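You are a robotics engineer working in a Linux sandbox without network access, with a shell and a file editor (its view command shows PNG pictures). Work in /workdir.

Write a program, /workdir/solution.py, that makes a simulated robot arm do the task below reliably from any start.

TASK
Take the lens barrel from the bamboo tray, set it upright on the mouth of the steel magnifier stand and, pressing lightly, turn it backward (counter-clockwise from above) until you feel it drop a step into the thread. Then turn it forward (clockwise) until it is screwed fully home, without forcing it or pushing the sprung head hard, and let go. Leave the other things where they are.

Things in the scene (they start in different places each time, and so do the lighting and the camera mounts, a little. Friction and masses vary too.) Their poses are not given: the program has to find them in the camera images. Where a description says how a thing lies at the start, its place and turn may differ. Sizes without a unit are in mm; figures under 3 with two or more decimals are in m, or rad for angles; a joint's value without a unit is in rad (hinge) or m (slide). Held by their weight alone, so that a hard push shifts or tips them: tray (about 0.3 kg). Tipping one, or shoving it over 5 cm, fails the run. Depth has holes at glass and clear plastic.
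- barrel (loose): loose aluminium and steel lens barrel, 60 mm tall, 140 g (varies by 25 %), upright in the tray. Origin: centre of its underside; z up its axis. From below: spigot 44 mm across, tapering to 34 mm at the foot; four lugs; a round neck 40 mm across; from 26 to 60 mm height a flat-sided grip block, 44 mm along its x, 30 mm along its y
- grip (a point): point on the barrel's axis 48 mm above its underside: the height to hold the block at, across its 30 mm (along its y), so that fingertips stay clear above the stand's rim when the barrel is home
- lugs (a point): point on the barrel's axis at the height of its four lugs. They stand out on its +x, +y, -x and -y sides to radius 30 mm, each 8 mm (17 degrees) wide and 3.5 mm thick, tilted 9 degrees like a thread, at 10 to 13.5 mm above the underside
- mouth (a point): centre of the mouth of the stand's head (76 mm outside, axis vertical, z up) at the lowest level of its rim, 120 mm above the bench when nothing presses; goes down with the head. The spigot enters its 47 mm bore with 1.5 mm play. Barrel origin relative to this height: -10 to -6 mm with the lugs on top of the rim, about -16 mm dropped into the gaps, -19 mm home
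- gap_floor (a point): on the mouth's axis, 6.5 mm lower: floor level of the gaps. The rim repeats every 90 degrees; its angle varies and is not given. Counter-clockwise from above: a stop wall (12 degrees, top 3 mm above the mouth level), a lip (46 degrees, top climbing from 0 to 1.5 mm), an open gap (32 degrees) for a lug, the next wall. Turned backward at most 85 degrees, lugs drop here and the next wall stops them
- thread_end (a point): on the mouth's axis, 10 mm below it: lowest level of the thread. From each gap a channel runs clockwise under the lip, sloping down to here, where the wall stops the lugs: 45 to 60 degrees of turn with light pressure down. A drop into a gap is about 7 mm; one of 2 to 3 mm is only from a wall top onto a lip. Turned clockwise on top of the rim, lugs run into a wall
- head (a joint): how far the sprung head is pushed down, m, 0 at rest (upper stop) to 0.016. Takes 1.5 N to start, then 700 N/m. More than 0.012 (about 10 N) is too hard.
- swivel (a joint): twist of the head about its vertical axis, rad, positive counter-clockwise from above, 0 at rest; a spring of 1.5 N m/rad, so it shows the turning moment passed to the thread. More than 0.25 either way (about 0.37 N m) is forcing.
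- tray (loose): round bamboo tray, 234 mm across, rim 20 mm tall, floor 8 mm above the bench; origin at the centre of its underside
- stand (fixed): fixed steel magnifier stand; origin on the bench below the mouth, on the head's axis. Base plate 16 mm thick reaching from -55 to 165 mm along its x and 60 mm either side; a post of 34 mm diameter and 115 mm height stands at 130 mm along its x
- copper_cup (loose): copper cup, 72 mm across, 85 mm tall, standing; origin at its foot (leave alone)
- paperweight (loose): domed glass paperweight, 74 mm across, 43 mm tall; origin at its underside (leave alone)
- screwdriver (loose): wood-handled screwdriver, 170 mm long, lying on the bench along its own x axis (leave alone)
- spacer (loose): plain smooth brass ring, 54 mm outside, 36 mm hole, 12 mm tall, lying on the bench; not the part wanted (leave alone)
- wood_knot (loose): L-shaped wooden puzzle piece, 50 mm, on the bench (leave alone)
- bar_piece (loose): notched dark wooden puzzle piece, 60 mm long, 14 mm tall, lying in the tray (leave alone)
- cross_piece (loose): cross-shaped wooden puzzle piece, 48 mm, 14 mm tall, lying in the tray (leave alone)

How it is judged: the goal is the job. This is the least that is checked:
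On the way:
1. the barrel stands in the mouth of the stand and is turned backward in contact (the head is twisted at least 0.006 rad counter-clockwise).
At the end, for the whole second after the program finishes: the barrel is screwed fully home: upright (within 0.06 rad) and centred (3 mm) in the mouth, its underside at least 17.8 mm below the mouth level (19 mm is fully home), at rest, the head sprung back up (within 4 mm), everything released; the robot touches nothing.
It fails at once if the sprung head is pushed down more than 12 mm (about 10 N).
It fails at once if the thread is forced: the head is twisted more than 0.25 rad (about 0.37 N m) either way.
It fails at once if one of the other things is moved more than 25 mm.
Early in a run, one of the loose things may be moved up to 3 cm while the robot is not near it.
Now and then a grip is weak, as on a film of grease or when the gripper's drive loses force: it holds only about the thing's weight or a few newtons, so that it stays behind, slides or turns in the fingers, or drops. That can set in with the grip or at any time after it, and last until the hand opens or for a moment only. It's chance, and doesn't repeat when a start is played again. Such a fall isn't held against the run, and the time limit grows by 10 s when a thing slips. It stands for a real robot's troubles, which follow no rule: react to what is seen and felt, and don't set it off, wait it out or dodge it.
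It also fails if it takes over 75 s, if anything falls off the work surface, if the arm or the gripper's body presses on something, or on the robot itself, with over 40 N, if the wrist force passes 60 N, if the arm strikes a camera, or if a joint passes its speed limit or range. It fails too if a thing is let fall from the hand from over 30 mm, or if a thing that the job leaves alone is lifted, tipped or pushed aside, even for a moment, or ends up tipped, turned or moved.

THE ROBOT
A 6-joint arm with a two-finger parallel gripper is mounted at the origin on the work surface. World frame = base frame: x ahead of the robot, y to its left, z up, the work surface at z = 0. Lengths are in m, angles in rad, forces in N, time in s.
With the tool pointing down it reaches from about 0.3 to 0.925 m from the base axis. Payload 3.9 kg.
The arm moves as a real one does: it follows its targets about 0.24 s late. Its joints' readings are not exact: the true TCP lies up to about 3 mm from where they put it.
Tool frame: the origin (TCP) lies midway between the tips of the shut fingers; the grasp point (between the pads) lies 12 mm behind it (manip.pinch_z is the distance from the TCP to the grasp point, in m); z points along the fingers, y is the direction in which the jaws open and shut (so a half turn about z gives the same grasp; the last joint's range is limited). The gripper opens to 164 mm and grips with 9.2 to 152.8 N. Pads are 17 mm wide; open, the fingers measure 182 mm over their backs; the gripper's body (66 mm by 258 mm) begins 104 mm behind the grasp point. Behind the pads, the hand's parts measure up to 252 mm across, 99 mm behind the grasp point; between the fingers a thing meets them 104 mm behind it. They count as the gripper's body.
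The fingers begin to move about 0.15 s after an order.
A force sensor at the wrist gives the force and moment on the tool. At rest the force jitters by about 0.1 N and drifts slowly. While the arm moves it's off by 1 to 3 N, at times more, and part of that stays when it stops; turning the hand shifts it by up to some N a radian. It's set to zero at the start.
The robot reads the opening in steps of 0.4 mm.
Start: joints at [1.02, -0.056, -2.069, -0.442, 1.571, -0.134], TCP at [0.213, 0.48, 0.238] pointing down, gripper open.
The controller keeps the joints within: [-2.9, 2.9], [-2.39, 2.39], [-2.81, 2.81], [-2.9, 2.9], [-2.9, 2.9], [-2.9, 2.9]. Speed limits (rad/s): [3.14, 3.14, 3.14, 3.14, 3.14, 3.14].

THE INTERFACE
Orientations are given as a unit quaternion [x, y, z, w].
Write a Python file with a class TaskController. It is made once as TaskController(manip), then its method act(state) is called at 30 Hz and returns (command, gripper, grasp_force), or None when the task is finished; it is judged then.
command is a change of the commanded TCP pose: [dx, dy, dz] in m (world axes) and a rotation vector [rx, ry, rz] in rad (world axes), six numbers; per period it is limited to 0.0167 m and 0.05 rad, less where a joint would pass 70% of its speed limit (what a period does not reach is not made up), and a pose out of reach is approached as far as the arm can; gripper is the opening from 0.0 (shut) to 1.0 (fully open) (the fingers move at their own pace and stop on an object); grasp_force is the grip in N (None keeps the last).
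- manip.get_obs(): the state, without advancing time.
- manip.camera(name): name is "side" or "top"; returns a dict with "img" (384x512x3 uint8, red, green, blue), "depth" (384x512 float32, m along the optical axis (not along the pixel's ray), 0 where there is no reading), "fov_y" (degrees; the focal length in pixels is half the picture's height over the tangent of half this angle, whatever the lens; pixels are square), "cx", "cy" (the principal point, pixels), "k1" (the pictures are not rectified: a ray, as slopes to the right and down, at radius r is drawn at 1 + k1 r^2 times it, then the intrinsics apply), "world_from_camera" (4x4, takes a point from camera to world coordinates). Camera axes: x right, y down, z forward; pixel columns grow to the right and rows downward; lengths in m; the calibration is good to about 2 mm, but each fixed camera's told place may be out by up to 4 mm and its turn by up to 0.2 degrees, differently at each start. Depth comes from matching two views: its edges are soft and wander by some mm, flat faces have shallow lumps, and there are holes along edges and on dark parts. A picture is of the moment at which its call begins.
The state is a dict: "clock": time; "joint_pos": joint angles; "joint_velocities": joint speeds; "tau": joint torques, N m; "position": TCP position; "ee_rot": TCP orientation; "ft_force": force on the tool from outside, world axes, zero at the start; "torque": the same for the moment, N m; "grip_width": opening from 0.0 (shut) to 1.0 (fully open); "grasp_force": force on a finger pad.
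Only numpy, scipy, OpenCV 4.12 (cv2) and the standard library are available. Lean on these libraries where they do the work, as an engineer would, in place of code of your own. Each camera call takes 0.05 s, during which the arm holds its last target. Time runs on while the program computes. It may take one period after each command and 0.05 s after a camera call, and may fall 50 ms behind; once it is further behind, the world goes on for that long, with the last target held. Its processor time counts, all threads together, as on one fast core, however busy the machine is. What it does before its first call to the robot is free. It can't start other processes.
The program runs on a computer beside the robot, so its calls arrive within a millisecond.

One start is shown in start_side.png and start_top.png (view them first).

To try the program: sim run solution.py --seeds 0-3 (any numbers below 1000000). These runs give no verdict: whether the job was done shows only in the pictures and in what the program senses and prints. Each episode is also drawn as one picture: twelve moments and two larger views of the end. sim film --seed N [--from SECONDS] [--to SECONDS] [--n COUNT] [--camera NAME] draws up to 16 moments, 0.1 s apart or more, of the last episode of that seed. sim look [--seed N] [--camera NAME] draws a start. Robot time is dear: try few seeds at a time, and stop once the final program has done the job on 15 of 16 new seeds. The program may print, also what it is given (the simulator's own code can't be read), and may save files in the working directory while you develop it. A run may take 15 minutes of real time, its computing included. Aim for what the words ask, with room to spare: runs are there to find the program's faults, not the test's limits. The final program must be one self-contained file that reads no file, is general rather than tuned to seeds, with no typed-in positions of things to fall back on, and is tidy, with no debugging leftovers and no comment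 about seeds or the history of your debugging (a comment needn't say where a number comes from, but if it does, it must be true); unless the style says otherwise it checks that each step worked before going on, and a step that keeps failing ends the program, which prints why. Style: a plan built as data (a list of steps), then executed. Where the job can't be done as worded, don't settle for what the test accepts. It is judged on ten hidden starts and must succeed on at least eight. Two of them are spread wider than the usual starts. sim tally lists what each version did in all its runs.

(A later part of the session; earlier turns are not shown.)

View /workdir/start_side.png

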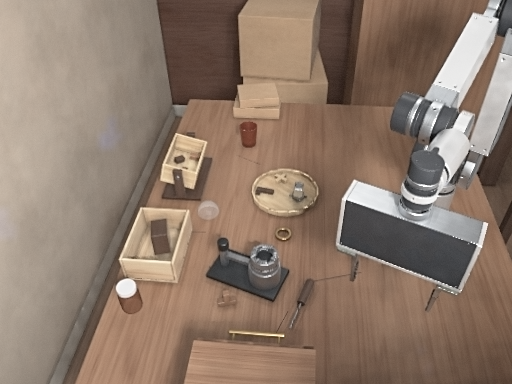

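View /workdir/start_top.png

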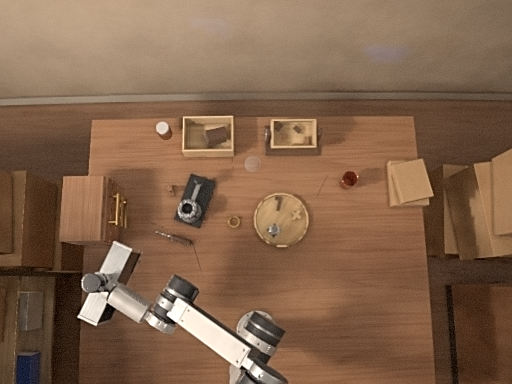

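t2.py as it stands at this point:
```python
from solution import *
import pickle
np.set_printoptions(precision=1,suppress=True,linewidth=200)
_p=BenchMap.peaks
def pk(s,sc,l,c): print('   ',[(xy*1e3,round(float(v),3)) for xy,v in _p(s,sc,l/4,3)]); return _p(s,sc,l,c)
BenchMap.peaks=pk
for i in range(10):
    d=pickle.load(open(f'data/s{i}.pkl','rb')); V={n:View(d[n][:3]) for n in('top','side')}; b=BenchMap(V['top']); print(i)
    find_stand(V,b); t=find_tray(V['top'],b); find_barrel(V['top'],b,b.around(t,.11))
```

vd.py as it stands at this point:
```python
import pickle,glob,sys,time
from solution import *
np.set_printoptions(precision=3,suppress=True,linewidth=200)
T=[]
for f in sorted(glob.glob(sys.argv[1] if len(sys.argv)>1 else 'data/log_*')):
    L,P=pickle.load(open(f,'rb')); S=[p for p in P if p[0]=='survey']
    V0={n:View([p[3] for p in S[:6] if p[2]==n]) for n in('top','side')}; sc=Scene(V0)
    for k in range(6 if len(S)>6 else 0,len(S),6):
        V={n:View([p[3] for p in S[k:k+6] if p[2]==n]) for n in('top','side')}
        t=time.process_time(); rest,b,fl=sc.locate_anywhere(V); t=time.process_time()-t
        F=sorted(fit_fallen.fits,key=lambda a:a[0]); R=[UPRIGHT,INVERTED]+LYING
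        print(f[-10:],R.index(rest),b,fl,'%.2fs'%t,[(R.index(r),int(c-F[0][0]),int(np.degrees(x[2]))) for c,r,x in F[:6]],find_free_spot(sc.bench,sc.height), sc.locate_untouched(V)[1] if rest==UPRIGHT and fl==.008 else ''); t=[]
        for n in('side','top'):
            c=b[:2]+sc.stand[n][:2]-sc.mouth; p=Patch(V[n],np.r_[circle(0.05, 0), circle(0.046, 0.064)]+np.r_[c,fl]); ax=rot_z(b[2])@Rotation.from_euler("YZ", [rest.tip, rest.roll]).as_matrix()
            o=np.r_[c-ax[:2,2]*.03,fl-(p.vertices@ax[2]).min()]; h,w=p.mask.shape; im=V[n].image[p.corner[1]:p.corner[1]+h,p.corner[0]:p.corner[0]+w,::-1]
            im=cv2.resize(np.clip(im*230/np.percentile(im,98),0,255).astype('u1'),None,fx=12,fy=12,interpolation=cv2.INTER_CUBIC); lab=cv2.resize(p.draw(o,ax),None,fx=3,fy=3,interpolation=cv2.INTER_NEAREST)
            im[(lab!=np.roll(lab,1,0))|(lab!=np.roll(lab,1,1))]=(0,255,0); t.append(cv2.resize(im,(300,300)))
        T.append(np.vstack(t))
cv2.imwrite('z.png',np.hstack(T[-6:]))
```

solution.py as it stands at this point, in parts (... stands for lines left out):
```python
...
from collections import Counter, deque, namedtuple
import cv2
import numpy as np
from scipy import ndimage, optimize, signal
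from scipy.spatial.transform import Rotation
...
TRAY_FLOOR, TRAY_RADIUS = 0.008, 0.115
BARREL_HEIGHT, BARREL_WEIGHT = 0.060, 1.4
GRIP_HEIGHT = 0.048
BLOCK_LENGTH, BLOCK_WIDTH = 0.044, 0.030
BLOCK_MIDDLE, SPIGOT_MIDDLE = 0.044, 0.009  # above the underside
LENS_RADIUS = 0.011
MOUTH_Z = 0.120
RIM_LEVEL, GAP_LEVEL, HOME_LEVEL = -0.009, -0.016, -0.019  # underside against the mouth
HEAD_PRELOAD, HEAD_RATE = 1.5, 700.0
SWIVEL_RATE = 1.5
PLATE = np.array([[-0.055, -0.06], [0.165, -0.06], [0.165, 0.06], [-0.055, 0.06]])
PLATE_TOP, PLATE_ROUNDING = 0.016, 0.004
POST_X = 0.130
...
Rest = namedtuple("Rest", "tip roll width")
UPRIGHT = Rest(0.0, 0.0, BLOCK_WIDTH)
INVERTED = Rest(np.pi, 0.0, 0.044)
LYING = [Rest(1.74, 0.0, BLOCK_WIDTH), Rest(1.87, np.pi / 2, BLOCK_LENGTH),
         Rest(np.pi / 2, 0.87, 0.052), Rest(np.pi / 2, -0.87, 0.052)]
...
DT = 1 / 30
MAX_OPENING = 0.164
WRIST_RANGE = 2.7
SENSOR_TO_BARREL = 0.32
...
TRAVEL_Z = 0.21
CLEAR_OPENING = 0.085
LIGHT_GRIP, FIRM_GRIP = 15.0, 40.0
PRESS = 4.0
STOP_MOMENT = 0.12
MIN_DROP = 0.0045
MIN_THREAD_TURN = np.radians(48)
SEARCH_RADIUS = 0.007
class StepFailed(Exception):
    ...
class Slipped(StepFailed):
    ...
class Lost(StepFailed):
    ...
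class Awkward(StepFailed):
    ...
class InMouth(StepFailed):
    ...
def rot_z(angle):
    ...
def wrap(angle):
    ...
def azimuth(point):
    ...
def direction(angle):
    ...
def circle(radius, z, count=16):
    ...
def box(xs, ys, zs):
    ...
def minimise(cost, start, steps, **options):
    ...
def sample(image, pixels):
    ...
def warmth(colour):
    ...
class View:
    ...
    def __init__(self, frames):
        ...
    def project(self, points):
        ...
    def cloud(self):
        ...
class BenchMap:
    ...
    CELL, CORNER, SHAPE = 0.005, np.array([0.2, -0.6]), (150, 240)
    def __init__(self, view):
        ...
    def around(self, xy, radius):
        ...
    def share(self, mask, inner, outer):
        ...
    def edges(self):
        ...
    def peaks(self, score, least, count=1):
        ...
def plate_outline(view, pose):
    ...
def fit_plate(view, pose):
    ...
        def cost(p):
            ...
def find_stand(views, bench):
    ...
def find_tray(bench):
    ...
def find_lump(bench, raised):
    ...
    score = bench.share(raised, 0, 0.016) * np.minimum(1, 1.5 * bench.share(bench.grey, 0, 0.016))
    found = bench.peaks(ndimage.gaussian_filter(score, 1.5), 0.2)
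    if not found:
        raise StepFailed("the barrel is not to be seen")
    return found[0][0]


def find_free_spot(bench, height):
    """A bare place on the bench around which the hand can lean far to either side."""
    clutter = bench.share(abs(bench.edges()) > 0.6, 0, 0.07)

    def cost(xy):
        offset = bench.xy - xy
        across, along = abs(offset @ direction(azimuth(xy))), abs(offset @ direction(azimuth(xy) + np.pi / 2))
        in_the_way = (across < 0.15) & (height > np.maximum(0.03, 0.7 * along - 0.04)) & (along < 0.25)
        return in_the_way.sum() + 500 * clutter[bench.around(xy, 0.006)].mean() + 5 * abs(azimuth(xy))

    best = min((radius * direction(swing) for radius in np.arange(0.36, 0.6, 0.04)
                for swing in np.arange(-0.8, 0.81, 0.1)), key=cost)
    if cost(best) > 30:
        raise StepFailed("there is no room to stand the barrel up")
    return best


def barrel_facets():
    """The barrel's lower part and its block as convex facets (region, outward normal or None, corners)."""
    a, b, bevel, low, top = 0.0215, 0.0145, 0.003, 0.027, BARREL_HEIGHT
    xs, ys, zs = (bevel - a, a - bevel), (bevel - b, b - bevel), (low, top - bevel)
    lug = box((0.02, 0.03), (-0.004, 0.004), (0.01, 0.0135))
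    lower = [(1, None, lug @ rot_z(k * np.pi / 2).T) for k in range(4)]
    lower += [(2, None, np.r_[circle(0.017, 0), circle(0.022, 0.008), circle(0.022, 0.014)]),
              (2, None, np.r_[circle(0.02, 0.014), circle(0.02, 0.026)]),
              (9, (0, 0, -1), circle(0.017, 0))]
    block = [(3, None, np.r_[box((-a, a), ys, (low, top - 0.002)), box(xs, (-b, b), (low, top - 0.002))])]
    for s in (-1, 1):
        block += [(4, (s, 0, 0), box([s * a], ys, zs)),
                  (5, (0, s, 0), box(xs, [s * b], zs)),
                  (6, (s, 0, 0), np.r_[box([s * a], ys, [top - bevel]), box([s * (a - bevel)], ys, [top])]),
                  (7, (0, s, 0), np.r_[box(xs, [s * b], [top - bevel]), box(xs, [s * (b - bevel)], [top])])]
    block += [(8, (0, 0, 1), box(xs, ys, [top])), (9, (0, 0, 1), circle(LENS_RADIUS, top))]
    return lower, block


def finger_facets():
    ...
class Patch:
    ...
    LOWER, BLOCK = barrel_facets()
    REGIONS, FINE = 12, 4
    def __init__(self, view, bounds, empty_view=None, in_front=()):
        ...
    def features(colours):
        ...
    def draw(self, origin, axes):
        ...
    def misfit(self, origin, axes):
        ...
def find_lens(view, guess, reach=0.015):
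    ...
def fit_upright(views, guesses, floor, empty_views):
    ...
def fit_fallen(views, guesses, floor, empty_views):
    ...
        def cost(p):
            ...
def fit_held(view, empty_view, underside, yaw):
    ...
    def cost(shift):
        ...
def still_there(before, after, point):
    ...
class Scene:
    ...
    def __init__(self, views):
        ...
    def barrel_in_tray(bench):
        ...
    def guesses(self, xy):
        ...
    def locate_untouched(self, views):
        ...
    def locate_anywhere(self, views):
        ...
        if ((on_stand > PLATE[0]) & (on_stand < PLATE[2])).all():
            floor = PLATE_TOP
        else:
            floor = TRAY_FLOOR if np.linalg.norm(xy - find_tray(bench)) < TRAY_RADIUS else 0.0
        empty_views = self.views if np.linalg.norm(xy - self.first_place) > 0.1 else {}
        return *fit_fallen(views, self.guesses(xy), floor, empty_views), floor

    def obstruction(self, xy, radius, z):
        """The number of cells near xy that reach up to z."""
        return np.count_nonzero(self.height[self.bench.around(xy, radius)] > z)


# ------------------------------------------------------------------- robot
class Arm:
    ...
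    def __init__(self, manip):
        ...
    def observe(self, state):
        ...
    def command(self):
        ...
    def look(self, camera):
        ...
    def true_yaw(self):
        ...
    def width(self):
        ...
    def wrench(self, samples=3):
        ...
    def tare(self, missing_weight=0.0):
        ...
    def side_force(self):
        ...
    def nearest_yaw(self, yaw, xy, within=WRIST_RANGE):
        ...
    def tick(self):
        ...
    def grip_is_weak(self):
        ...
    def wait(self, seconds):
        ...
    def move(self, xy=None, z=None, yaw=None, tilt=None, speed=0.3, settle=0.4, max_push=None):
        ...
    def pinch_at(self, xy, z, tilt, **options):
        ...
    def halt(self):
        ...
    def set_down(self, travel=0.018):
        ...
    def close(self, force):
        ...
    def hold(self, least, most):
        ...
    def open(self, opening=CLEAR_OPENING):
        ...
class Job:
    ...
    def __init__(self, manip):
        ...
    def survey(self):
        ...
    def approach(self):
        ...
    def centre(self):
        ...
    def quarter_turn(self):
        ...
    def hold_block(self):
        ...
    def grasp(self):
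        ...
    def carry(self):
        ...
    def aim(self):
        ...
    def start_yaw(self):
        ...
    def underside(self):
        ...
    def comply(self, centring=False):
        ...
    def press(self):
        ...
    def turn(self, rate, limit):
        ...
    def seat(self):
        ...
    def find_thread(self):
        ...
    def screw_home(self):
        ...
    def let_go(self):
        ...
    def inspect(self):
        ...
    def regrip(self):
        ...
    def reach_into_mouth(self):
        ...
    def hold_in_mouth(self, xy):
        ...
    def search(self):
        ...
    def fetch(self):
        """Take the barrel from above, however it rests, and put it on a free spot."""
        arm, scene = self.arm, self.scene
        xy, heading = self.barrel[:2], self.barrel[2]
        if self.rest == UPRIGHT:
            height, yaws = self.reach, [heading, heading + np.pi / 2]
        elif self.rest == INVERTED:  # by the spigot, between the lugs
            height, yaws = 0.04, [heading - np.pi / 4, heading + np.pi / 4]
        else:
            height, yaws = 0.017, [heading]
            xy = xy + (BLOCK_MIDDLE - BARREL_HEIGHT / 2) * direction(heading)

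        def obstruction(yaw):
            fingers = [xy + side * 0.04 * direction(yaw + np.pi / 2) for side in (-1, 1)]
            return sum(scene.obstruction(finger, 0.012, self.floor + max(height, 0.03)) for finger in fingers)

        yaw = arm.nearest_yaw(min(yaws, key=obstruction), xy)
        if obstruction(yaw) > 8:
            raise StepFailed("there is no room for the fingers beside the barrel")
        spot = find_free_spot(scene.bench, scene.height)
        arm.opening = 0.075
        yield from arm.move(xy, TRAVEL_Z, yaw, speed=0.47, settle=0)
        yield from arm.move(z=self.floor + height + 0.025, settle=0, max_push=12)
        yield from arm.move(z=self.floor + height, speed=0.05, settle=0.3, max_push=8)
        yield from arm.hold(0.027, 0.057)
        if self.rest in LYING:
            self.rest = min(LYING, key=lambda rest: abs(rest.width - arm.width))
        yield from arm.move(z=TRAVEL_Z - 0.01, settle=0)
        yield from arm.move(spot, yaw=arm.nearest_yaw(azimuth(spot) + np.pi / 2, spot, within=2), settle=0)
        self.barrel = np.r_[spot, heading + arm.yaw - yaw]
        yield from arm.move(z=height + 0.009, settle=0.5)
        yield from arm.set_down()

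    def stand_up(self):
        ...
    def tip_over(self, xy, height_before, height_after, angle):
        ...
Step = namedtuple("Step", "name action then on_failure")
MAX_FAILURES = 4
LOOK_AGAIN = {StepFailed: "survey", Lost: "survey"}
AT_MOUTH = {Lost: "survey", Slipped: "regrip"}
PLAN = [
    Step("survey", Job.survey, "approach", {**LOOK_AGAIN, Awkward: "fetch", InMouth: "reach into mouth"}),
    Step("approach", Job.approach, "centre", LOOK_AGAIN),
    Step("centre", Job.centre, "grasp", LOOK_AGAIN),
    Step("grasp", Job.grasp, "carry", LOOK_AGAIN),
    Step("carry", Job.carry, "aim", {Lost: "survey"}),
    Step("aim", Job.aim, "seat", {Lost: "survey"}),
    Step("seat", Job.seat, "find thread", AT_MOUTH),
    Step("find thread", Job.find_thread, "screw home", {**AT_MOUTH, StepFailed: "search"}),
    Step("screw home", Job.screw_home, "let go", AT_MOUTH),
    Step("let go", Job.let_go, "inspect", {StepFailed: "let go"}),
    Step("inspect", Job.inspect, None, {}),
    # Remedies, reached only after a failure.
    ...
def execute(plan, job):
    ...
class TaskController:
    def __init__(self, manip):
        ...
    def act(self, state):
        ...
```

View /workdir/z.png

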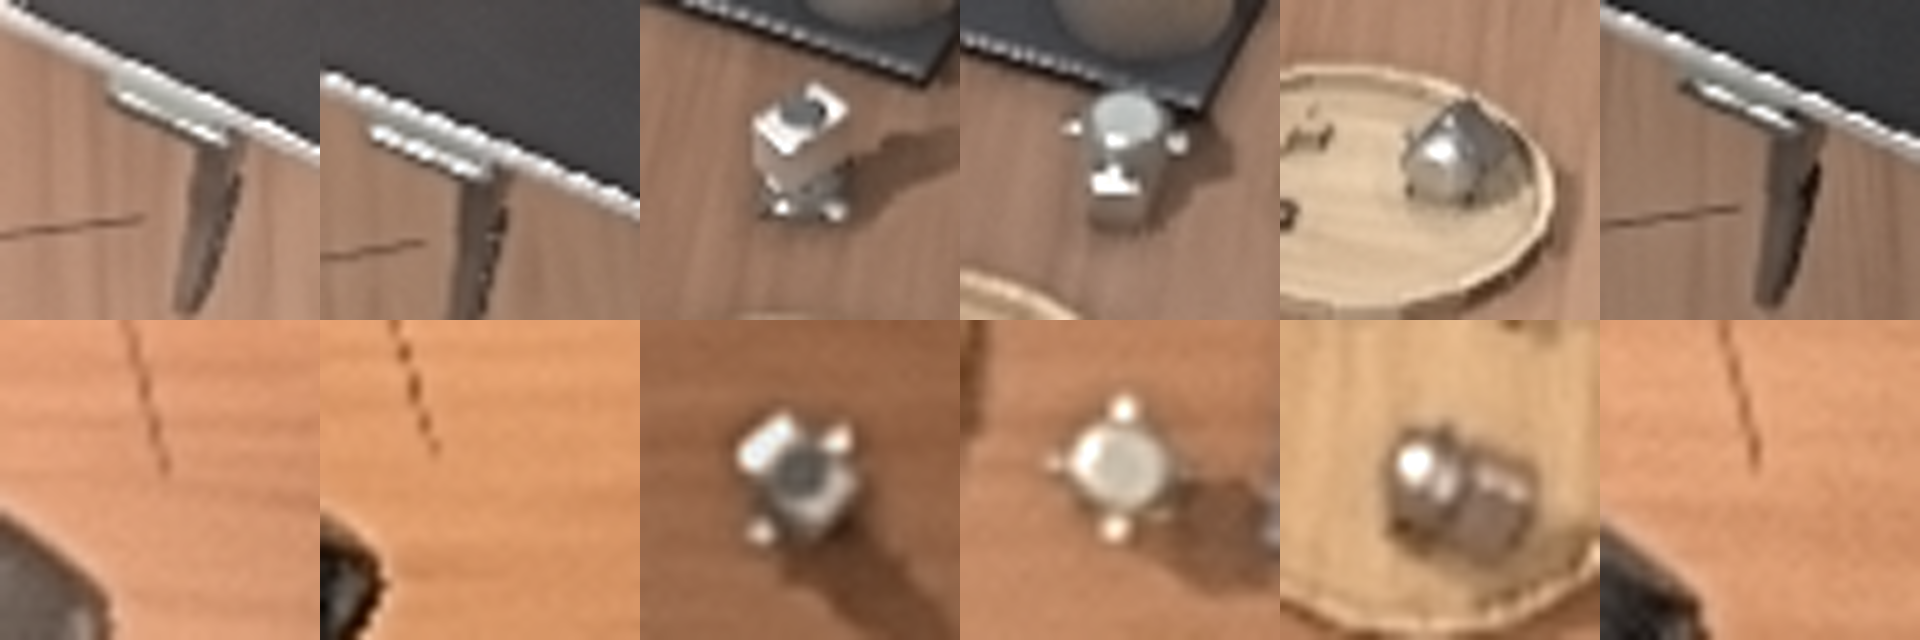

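```bash
cd /workdir; python3 - <<'E'
s=open('solution.py').read()
a=s.index("def find_free_spot"); b=s.index("def barrel_facets")
s=s[:a]+s[b:]
s=s.replace('''    def obstruction(self, xy, radius, z):''','''    def free_spot(self):
        """A bare place on the bench around which the hand can lean far to either side."""
        bench = self.bench
        things = (abs(bench.edges()) > 0.7) | bench.around(find_tray(bench), TRAY_RADIUS)
        clutter = bench.share(things, 0, 0.065)

        def cost(xy):
            across, along, _ = np.moveaxis(abs((bench.xy - xy) @ rot_z(azimuth(xy))[:2]), -1, 0)
            swept = (across < 0.145) & (along < 0.25) & (self.height > np.maximum(0.045, 0.7 * along - 0.03))
            return swept.sum() + 300 * clutter[bench.around(xy, 0.006)].mean() + 5 * abs(azimuth(xy))

        best = min((radius * direction(swing) for radius in np.arange(0.34, 0.6, 0.03)
                    for swing in np.arange(-0.8, 0.81, 0.08)), key=cost)
        print("spot", best, cost(best))  #DEV
        if cost(best) > 30:
            raise StepFailed("there is no room to stand the barrel up")
        return best

    def obstruction(self, xy, radius, z):''')
s=s.replace("find_free_spot(scene.bench, scene.height)","scene.free_spot()")
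open('solution.py','w').write(s)
E
sed -i 's/find_free_spot(sc.bench,sc.height)/sc.free_spot()/' vd.py; export OMP_NUM_THREADS=1; python3 vd.py 'data/old/log*';  python3 vd.py
cat > vs.py <<'E'
from solution import *
import pickle,time
T=[]
for i in range(9):
    d=pickle.load(open(f'data/s{i}.pkl','rb')); V={n:View(d[n][:3]) for n in('top','side')}; sc=Scene(V); t=time.process_time(); p=sc.free_spot(); print(time.process_time()-t)
    im=V['top'].image[...,::-1].astype('u1').copy()
    for P in (circle(.06,0)+np.r_[p,0], box((-.13,.13),(-.2,.2),[0])[[0,1,3,2]]@rot_z(azimuth(p)).T+np.r_[p,0]): cv2.polylines(im,[V['top'].project(P).astype('i4')],True,(0,255,0))
    T.append(im[100:330,70:440])
cv2.imwrite('s1.png',np.vstack([np.hstack(T[i*3:i*3+3]) for i in range(3)]))
E
python3 vs.py
```

View /workdir/z.png

View /workdir/s1.png

```text
spot [ 0.288 -0.181] 2.7999999999999865
617097.pkl 0 [ 0.452 -0.121  1.121] 0.008 0.75s [(0, 0, 64), (0, 0, 62), (1, 185, 130), (1, 189, 20), (3, 196, 95), (3, 201, 99)] [ 0.288 -0.181] [ 0.452 -0.121  1.097]
spot [0.418 0.102] 7.162193012237546
622377.pkl 0 [0.562 0.087 2.561] 0.008 0.78s [(0, 0, 146), (0, 58, 45), (3, 61, 94), (3, 66, 92), (5, 133, 278), (1, 141, 9)] [0.418 0.102] [ 0.562  0.087 -0.586]
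spot [ 0.336 -0.054] 0.8000000000000184
957177.pkl 0 [ 0.469 -0.156  0.765] 0.008 0.74s [(0, 0, 43), (0, 1, 44), (3, 141, 86), (3, 144, 84), (1, 144, 46), (1, 147, 44)] [ 0.336 -0.054] [ 0.469 -0.156  0.783]
spot [ 0.55 -0.  ] 2.886579864025407e-14
839625.pkl 0 [ 0.471 -0.293 -0.037] 0.008 0.74s [(0, 0, -2), (0, 1, 172), (1, 160, 44), (1, 187, -2), (3, 207, 29), (3, 214, 88)] [ 0.55 -0.  ] [ 0.472 -0.292 -0.225]
spot [0.578 0.046] 3.23553886413574
906735.pkl 0 [0.414 0.173 1.095] 0.008 0.83s [(0, 0, 62), (0, 1, 63), (3, 165, 96), (3, 166, 95), (1, 229, 19), (5, 230, 95)] [0.578 0.046] [0.414 0.173 1.095]
spot [ 0.323 -0.107] 1.6000000000000094
820795.pkl 0 [ 0.442 -0.268  0.24 ] 0.008 0.74s [(0, 0, 13), (0, 7, 14), (1, 206, 56), (1, 211, 53), (4, 306, 91), (5, 310, 89)] [ 0.323 -0.107] [ 0.441 -0.268  0.212]
spot [ 0.58 -0.  ] 3.552713678800501e-14
401843.pkl 0 [ 0.503 -0.221  2.813] 0.008 0.75s [(0, 0, 161), (0, 2, -18), (1, 214, 44), (1, 225, 134), (4, 262, 89), (3, 274, 90)] [ 0.58 -0.  ] [ 0.503 -0.222 -0.335]
spot [ 0.37 -0.  ] 66.54253005981445
spot [ 0.58 -0.  ] 3.136380044566067e-14
073476.pkl 0 [ 0.5   -0.201  1.283] 0.008 0.74s [(0, 0, 73), (0, 2, 75), (1, 179, 42), (1, 191, -5), (3, 229, 88), (3, 235, 90)] [ 0.58 -0.  ] [ 0.5   -0.201  1.287]
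spot [ 0.336 -0.054] 0.80000000000002
667404.pkl 5 [ 0.452 -0.089  2.766] 0.008 0.76s [(5, 0, 158), (5, 0, 157), (4, 8, 158), (3, 11, 330), (3, 24, 158), (4, 38, 351)] [ 0.336 -0.054] 
spot [ 0.323 -0.107] 1.5999999999999825
732639.pkl 0 [0.56  0.053 0.915] 0.0 0.75s [(0, 0, 52), (0, 1, 54), (1, 262, 138), (1, 262, 49), (3, 276, 96), (3, 278, 95)] [ 0.323 -0.107] 
spot [ 0.321 -0.239] 3.199999999999996
327989.pkl 1 [0.511 0.081 1.454] 0.0 0.78s [(1, 0, 83), (1, 0, -3), (0, 37, 56), (0, 41, 57), (2, 120, 90), (3, 132, 92)] [ 0.321 -0.239] 
spot [ 0.58 -0.  ] -2.7755575615628914e-15
506864.pkl 3 [ 0.44  -0.332  1.057] 0.008 0.73s [(3, 0, 60), (3, 0, 60), (5, 39, 72), (4, 40, 47), (5, 43, 249), (4, 50, 55)] [ 0.58 -0.  ] 
spot [ 0.336 -0.054] 41.82457427978516
spot [ 0.28806674 -0.18060331] 2.8000000000000154
0.06944538299999992
spot [0.41767533 0.10221213] 6.878639411926267
0.06867980299999998
spot [ 0.33565728 -0.05416819] 0.80000000000002
0.06918643300000005
spot [ 0.57259182 -0.09240456] 0.7999999999999996
0.06997061400000004
spot [ 0.23688028 -0.24390107] 3.9999999999999907
0.07021940399999993
spot [ 5.80000000e-01 -2.57571742e-16] 5.551115123125783e-16
0.06995352399999999
spot [0.57814499 0.04635052] 4.227977418899534
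0.06938010399999994
spot [ 0.31316074 -0.13240224] 2.0000000000000244
0.06909796400000001
spot [ 5.80000000e-01 -2.57571742e-16] 5.6343818499726694e-14
0.06938929400000005
Traceback (most recent call last):
  File "/workdir/vd.py", line 12, in <module>
    print(f[-10:],R.index(rest),b,fl,'%.2fs'%t,[(R.index(r),int(c-F[0][0]),int(np.degrees(x[2]))) for c,r,x in F[:6]],sc.free_spot(), sc.locate_untouched(V)[1] if rest==UPRIGHT and fl==.008 else ''); t=[]
                                                                                                                      ~~~~~~~~~~~~^^
  File "/workdir/solution.py", line 502, in free_spot
    raise StepFailed("there is no room to stand the barrel up")
solution.StepFailed: there is no room to stand the barrel up
Traceback (most recent call last):
  File "/workdir/vd.py", line 12, in <module>
    print(f[-10:],R.index(rest),b,fl,'%.2fs'%t,[(R.index(r),int(c-F[0][0]),int(np.degrees(x[2]))) for c,r,x in F[:6]],sc.free_spot(), sc.locate_untouched(V)[1] if rest==UPRIGHT and fl==.008 else ''); t=[]
                                                                                                                      ~~~~~~~~~~~~^^
  File "/workdir/solution.py", line 502, in free_spot
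    raise StepFailed("there is no room to stand the barrel up")
solution.StepFailed: there is no room to stand the barrel up
```

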